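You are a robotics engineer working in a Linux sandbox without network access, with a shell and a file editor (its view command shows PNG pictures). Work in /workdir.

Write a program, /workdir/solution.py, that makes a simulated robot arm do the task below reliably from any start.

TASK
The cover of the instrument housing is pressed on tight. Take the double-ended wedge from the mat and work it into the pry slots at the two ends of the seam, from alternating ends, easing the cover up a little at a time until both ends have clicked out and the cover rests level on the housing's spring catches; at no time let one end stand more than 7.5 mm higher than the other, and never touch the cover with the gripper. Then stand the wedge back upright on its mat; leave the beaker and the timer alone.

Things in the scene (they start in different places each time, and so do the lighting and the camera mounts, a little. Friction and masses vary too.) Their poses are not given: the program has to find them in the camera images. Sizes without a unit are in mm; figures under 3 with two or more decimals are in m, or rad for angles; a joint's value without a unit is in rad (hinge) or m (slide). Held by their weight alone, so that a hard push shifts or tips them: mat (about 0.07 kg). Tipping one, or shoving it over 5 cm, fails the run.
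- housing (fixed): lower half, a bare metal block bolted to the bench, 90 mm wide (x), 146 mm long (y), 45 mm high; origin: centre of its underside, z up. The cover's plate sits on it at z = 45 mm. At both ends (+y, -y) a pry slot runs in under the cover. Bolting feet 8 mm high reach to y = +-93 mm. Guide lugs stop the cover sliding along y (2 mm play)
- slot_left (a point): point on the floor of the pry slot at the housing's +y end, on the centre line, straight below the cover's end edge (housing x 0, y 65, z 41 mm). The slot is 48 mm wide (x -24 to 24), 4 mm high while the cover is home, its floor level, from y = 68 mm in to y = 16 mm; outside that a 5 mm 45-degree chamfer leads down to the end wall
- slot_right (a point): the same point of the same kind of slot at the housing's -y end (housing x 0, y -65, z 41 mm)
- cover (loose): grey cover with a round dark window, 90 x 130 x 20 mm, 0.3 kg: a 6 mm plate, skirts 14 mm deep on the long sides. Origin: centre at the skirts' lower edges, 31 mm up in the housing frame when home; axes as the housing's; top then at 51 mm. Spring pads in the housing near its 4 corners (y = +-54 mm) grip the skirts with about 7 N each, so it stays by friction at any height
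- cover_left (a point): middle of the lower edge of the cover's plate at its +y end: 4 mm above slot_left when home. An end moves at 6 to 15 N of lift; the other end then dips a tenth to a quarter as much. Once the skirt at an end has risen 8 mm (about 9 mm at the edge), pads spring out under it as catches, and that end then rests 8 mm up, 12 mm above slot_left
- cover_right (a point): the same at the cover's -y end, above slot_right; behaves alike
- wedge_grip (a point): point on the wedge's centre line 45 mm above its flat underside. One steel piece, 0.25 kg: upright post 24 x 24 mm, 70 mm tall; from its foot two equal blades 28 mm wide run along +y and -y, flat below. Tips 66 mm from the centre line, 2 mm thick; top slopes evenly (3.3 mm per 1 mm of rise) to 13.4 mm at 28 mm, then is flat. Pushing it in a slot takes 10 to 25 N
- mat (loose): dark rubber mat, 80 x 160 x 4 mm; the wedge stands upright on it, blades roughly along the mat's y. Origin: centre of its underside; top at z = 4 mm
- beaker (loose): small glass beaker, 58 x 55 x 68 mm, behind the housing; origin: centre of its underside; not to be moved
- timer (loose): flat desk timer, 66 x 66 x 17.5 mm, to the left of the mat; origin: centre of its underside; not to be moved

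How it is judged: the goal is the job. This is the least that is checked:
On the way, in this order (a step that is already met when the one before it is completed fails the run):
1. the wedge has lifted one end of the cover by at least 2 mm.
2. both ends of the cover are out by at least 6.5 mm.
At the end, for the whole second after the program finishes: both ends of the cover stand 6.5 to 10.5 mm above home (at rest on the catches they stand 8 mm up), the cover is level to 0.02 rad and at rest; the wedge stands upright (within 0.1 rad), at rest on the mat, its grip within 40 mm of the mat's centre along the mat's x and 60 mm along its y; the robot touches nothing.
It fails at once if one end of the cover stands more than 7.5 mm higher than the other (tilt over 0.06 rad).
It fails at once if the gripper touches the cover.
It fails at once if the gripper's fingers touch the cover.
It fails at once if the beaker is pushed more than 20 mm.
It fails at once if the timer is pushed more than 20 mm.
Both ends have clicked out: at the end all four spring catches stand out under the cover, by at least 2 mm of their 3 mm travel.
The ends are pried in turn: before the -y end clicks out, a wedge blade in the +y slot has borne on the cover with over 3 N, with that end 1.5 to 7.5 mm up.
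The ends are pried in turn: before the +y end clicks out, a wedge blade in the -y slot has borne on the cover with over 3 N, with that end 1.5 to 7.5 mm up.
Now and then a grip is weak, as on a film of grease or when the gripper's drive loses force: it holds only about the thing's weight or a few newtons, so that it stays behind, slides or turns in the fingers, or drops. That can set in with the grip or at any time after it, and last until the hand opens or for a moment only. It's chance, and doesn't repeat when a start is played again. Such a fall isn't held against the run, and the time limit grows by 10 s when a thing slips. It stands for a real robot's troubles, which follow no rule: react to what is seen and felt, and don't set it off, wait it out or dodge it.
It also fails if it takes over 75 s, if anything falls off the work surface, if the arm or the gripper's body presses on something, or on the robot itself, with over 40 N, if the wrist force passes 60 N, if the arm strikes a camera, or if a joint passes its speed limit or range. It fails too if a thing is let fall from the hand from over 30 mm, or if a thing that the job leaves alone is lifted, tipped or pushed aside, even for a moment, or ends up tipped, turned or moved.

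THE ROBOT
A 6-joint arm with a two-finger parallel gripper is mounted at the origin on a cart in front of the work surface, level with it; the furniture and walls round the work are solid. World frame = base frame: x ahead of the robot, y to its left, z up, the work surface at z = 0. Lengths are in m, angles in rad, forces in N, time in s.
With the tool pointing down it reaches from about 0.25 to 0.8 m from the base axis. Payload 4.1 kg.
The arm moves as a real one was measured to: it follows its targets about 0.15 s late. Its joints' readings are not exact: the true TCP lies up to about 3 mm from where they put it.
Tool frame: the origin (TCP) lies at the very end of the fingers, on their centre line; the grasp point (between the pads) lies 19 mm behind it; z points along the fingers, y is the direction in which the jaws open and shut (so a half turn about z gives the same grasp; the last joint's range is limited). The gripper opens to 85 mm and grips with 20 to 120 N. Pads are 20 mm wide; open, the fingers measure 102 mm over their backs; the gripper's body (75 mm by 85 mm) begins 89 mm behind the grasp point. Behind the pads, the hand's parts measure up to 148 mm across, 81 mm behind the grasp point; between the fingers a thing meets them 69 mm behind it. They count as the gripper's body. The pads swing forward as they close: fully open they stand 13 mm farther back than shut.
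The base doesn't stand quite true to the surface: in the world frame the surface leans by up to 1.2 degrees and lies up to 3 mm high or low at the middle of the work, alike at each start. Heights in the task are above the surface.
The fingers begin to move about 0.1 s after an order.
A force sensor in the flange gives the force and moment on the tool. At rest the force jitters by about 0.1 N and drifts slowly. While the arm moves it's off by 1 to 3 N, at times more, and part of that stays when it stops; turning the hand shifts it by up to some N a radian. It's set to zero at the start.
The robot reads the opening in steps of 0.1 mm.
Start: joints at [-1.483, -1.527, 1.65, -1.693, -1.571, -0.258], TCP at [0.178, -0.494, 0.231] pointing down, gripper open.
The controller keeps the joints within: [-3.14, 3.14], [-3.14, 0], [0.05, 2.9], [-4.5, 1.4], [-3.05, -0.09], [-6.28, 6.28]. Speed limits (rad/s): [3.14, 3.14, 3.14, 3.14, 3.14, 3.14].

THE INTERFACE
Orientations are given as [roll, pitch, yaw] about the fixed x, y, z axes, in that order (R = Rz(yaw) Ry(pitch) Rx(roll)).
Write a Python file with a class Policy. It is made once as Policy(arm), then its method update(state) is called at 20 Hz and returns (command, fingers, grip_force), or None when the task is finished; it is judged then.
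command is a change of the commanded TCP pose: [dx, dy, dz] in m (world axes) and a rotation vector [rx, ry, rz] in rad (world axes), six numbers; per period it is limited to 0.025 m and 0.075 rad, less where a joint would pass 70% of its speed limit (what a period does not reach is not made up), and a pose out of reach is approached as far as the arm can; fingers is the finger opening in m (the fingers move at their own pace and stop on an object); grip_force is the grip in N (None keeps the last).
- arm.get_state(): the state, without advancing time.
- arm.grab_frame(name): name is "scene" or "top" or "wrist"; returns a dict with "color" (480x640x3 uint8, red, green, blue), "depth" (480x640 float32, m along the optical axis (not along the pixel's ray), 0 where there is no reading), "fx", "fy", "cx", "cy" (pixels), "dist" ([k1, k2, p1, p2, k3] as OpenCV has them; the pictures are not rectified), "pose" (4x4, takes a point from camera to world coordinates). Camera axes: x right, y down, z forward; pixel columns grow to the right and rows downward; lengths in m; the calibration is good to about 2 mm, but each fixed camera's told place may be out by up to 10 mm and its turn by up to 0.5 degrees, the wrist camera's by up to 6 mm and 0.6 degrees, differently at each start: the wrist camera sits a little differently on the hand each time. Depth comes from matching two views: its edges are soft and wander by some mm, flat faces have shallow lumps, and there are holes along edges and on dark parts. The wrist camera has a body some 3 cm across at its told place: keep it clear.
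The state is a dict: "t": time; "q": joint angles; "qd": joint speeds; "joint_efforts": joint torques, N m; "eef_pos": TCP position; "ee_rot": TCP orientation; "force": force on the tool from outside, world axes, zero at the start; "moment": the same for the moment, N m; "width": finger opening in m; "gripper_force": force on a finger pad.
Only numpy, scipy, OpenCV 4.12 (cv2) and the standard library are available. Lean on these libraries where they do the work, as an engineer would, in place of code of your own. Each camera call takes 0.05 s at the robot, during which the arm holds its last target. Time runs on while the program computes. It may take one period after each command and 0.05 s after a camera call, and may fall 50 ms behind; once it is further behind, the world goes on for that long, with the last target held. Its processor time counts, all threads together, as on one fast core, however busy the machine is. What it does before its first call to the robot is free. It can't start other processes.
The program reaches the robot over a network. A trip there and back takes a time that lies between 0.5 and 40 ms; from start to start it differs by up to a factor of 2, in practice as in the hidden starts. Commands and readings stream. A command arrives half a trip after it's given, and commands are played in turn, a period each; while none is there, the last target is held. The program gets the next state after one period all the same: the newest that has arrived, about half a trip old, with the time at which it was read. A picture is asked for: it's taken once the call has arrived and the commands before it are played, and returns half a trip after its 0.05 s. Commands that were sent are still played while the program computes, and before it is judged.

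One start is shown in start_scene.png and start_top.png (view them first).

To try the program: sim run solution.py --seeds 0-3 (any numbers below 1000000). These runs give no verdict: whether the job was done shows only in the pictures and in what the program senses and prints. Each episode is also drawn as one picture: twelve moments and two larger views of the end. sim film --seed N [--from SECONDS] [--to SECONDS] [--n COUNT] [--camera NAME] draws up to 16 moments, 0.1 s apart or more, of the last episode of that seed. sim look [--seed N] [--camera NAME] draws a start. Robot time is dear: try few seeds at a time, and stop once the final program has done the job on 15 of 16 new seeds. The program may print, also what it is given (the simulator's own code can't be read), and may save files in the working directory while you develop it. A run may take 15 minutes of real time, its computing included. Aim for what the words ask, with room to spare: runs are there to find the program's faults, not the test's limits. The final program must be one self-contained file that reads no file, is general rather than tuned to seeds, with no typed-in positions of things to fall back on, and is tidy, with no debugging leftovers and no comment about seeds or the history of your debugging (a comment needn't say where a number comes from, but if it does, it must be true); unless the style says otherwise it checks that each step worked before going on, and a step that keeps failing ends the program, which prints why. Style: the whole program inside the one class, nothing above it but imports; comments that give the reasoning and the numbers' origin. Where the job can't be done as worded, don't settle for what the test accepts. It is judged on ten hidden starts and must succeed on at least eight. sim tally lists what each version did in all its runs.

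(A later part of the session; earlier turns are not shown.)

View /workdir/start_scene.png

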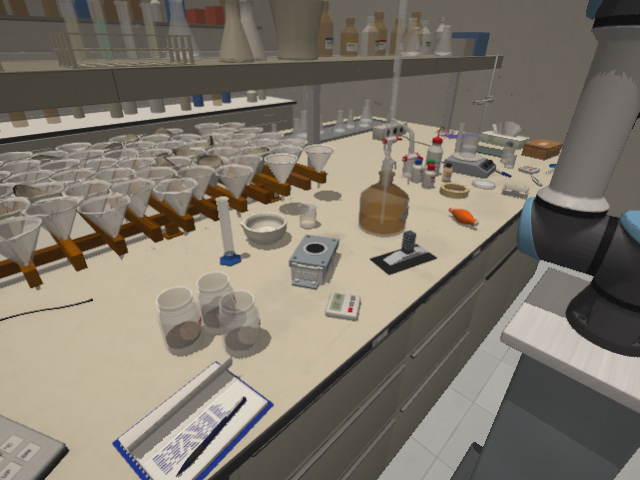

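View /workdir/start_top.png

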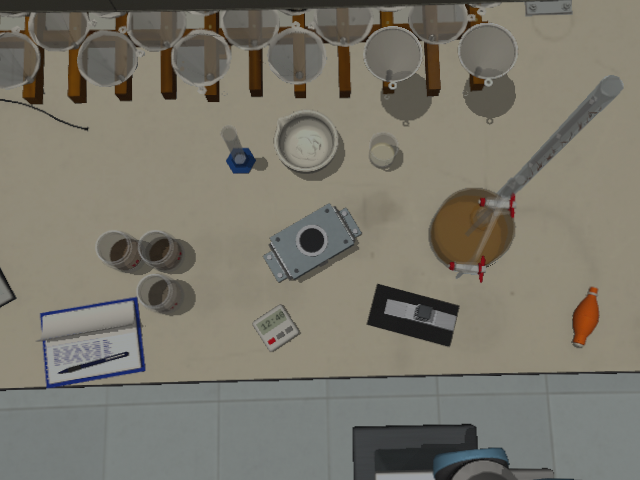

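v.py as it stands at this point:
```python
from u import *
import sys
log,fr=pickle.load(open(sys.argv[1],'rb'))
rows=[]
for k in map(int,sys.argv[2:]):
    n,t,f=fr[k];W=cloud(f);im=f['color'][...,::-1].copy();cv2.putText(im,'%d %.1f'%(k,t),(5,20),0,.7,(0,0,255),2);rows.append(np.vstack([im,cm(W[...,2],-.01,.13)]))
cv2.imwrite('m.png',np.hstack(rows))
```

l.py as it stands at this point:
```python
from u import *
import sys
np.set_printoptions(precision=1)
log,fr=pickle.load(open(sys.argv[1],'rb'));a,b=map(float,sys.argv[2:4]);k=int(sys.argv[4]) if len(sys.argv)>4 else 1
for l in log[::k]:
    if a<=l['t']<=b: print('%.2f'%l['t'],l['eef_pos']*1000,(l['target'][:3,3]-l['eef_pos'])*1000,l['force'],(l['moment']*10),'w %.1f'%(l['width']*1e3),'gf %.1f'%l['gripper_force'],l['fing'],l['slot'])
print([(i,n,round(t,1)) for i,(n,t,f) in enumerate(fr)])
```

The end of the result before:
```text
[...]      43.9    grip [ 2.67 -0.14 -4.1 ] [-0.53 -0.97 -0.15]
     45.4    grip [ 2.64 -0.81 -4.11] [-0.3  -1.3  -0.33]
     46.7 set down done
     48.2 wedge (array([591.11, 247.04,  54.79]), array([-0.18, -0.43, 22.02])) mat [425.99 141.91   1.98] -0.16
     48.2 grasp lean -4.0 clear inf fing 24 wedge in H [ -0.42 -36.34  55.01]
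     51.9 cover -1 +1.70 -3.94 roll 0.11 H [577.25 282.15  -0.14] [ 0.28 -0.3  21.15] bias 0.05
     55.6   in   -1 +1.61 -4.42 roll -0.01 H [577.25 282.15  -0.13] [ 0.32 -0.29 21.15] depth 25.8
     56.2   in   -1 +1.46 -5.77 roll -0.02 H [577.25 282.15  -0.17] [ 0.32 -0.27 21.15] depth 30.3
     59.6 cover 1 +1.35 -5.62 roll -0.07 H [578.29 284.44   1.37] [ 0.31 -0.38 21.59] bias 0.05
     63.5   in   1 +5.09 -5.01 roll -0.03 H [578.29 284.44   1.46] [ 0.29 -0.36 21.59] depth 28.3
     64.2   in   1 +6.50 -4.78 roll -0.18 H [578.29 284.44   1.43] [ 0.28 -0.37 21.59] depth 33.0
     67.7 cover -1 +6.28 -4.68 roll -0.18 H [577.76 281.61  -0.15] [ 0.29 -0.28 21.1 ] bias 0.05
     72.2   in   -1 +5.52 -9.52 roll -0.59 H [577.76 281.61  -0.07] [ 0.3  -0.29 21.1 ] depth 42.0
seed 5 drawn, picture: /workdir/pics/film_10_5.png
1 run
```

```bash
cd /workdir; python3 v.py d/r18866073.pkl 5 6 7; sim film --seed 5 --from 18.8 --to 33 --n 16
```

View /workdir/m.png

```text
picture: /workdir/pics/part_0_5.png
```

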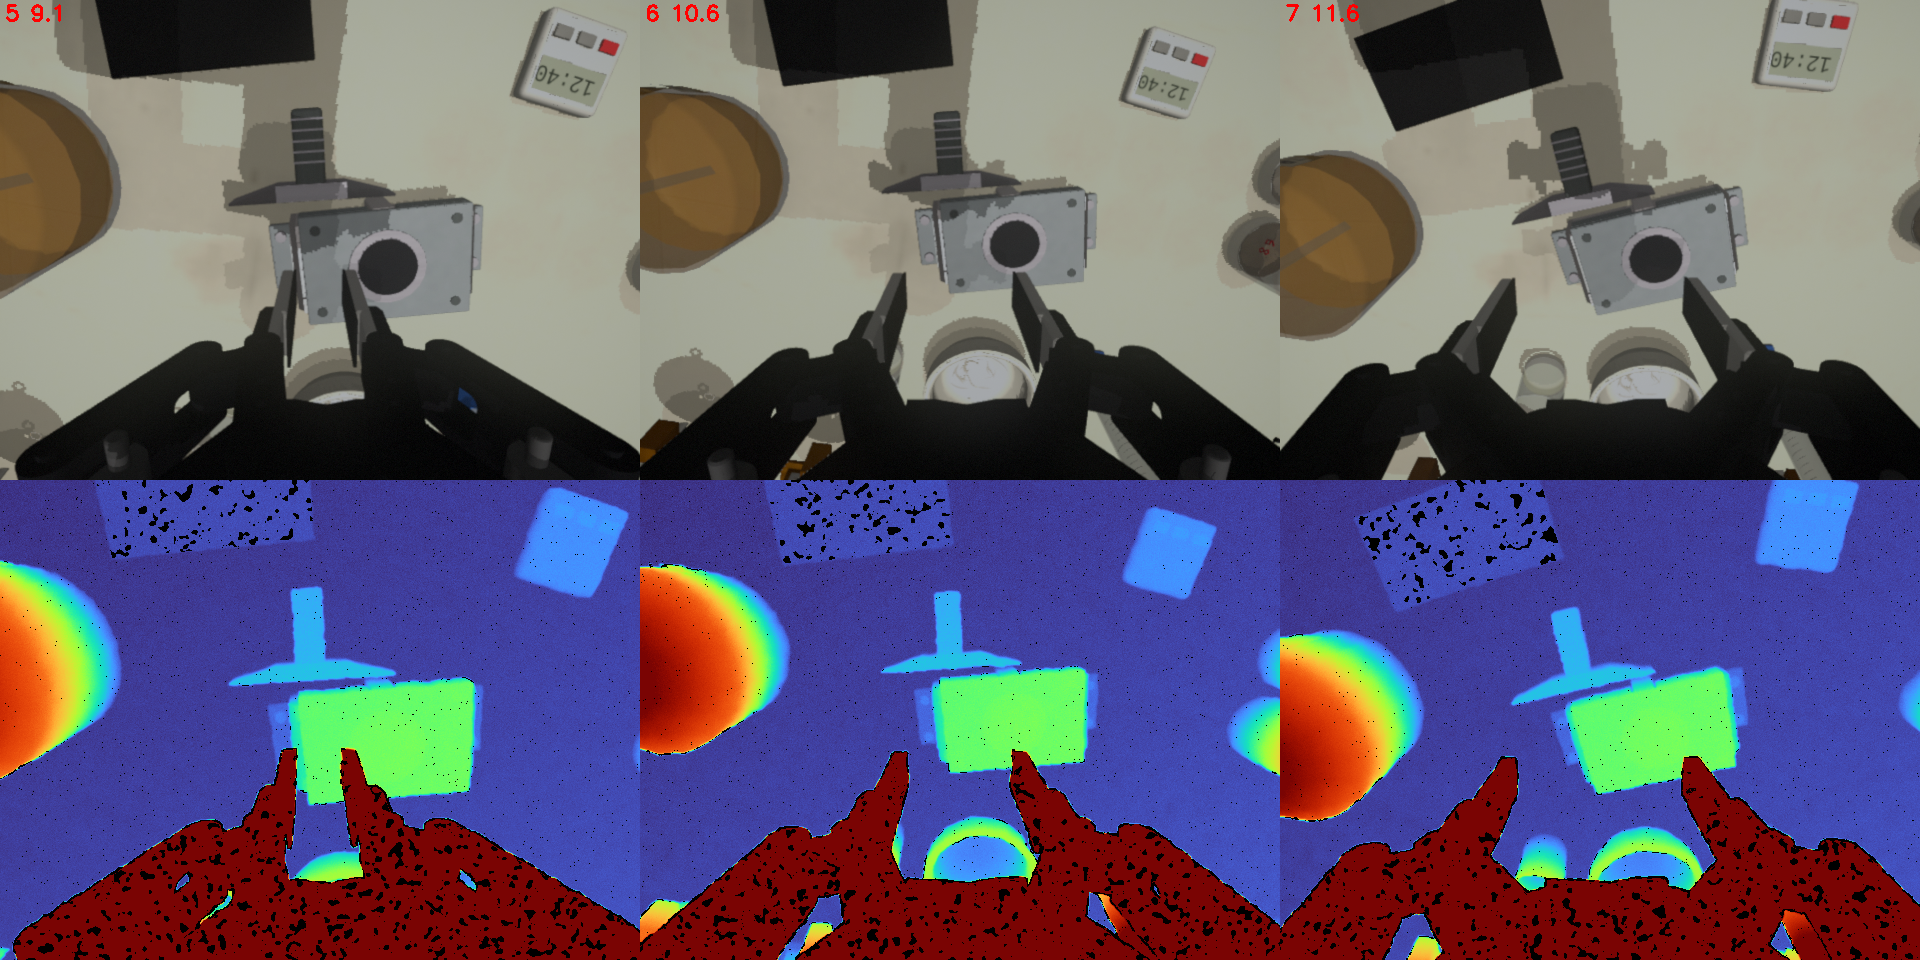

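View /workdir/pics/part_0_5.png

```bash
cd /workdir; ls -t d | head -3;  python3 l.py d/r18866073.pkl 5.3 8.6 2 | cut -c1-130
```

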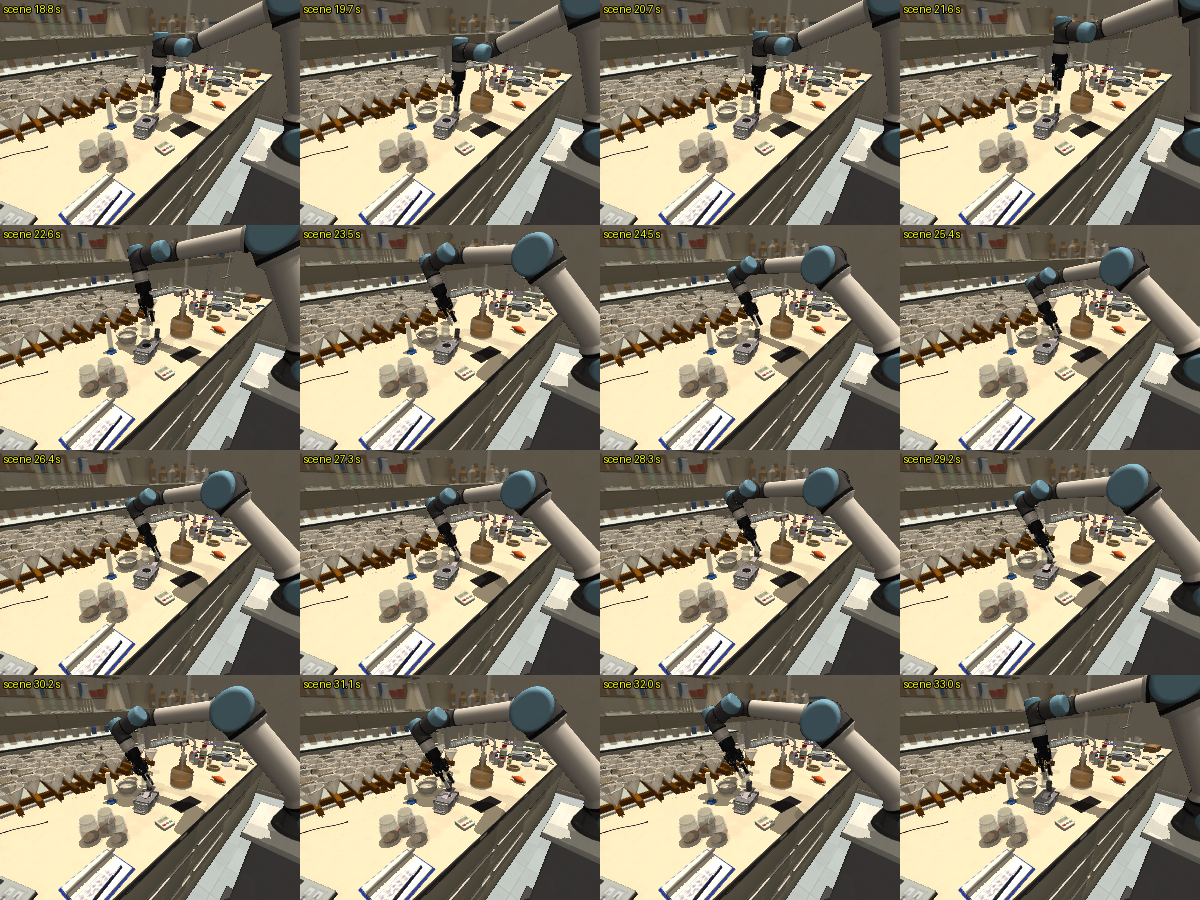

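```text
r18866073.pkl
r18598936.pkl
r18599206.pkl
5.39 [444.4 113.9  34.1] [ 0.   0.  -0.1] [1.9 5.2 0.6] [1.4 0.3 0.6] w 45.1 gf 0.0 0.0 0
5.49 [444.4 113.9  34. ] [ 0.  0. -0.] [2.3 4.7 1.5] [2.6 0.5 0.4] w 30.1 gf 0.9 0.0 0
5.59 [444.7 113.9  34.2] [-0.2 -0.1 -0.2] [3.3 6.2 2.6] [ 4.2 -2.6  0.6] w 23.3 gf 21.4 0.0 0
5.69 [444.7 113.9  34.2] [-0.2 -0.1  0.4] [3.  6.1 2. ] [ 4.2 -2.   0.6] w 23.3 gf 21.3 0.0 0
5.79 [444.6 113.9  34.2] [-0.2 -0.1  3.2] [3.2 6.1 0.2] [ 4.4 -3.2  0.7] w 23.3 gf 21.2 0.0 0
5.89 [444.2 113.9  34.8] [ 0.2 -0.   7.7] [ 2.1  5.  -3. ] [1.5 0.9 0.6] w 23.3 gf 20.8 0.0 0
5.99 [444.2 113.8  37.5] [ 0.3  0.  10.7] [ 2.3  5.1 -3.1] [1.5 0.9 0.6] w 23.3 gf 20.8 0.0 0
6.09 [444.2 113.9  42.1] [ 0.3 -0.  10.1] [ 2.5  5.4 -3.2] [1.5 0.9 0.5] w 23.3 gf 20.8 0.0 0
6.19 [444.3 113.9  47.3] [ 0.2 -0.   6.7] [ 1.9  5.3 -2.7] [1.3 0.9 0.5] w 23.3 gf 20.8 0.0 0
6.29 [444.3 113.9  51.1] [ 0.1 -0.   2.9] [ 2.   5.1 -2.4] [1.3 0.8 0.5] w 23.3 gf 20.8 0.0 0
6.39 [444.3 113.9  53.1] [0.1 0.  0.9] [ 2.2  4.8 -2.4] [1.3 1.  0.5] w 20.3 gf 104.0 0.0 0
6.49 [444.3 113.9  53.6] [ 0.2 -0.   0.4] [ 2.4  5.1 -2.7] [1.3 1.  0.5] w 20.3 gf 104.0 0.0 0
6.59 [444.3 113.9  53.8] [ 0.2 -0.   2. ] [ 2.   5.2 -2.7] [1.4 1.  0.5] w 20.3 gf 104.0 0.0 0
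6.76 [444.2 113.9  54. ] [ 0.3 -0.  10.8] [ 2.2  5.3 -3.4] [1.3 0.9 0.4] w 20.3 gf 104.0 0.0 0
6.86 [444.1 113.9  56.8] [ 0.4  0.  24. ] [ 2.1  5.3 -3.9] [1.3 1.1 0.4] w 20.3 gf 104.0 0.0 0
6.96 [444.1 113.9  65.4] [ 0.4  0.  34.1] [ 2.8  4.9 -3.5] [1.2 1.1 0.5] w 20.3 gf 104.0 0.0 0
7.06 [444.3 113.9  80. ] [ 0.1  0.  32.8] [ 2.4  4.8 -2.9] [1.2 1.  0.5] w 20.3 gf 104.1 0.0 0
7.16 [444.6 113.9  96.6] [-0.1  0.  22.4] [ 2.2  4.8 -2.8] [1.3 1.1 0.6] w 20.3 gf 104.2 0.0 0
7.26 [444.7 113.9 109.5] [1.2 1.  9.9] [ 2.2  5.4 -1.7] [1.4 1.1 0.5] w 20.3 gf 104.2 0.0 0
7.36 [444.7 114.  116.3] [8.6 5.9 3.2] [ 2.1  5.1 -2.2] [1.1 1.7 0.5] w 20.3 gf 104.2 0.0 0
7.46 [447.  115.7 118.5] [19.5 13.5  1.1] [ 1.3  5.  -2.4] [0.6 2.4 0.6] w 20.3 gf 104.2 0.0 0
7.56 [454.  120.6 119.2] [31.5 21.8  0.5] [ 1.   4.7 -2. ] [0.4 2.7 0.4] w 20.3 gf 104.2 0.0 0
7.66 [466.7 129.2 119.6] [39.3 27.4  0.2] [ 1.3  5.5 -2. ] [0.2 2.7 0.5] w 20.3 gf 104.2 0.0 0
7.76 [484.4 141.3 120. ] [42.2 29.6  0. ] [ 2.2  3.9 -2.4] [0.7 1.6 0.4] w 20.3 gf 104.2 0.0 0
7.86 [504.1 154.9 120.1] [43.  30.3  0. ] [ 2.1  5.3 -2. ] [0.9 1.2 0.4] w 20.3 gf 104.3 0.0 0
7.96 [524.4 169.  120.3] [43.2 30.4  0. ] [ 0.8  6.3 -2.4] [0.8 1.2 0.4] w 20.3 gf 104.3 0.0 0
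8.06 [544.9 183.2 120.4] [31.9 23.7 -0.1] [ 1.9  4.4 -2.3] [0.7 1.1 0.4] w 23.6 gf 13.9 0.0 0
8.16 [564.2 197.  120.6] [12.6 10.  -0.3] [3.6 4.5 0.2] [ 2.7 -1.8  0.4] w 24.5 gf 0.1 0.0 0
8.26 [573.1 203.9 120.1] [3.7 3.1 0.2] [2.4 5.8 0.1] [ 1.4 -0.7  0.4] w 24.5 gf 0.2 0.0 0
8.36 [575.8 206.  120.1] [1.  0.9 0.9] [ 1.4  4.2 -0.4] [-2.2 -0.5  0.2] w 24.5 gf 0.6 0.0 0
8.53 [576.7 206.7 120.2] [0.2 0.2 4.3] [ 1.3  3.8 -1.1] [-1.7  0.2  0.3] w 24.5 gf 0.5 0.0 0
[(0, 'wrist', 0.0), (1, 'top', 0.0), (2, 'wrist', 3.6), (3, 'wrist', 6.6), (4, 'wrist', 8.4), (5, 'wrist', 9.1), (6, 'wrist', 10.6
```

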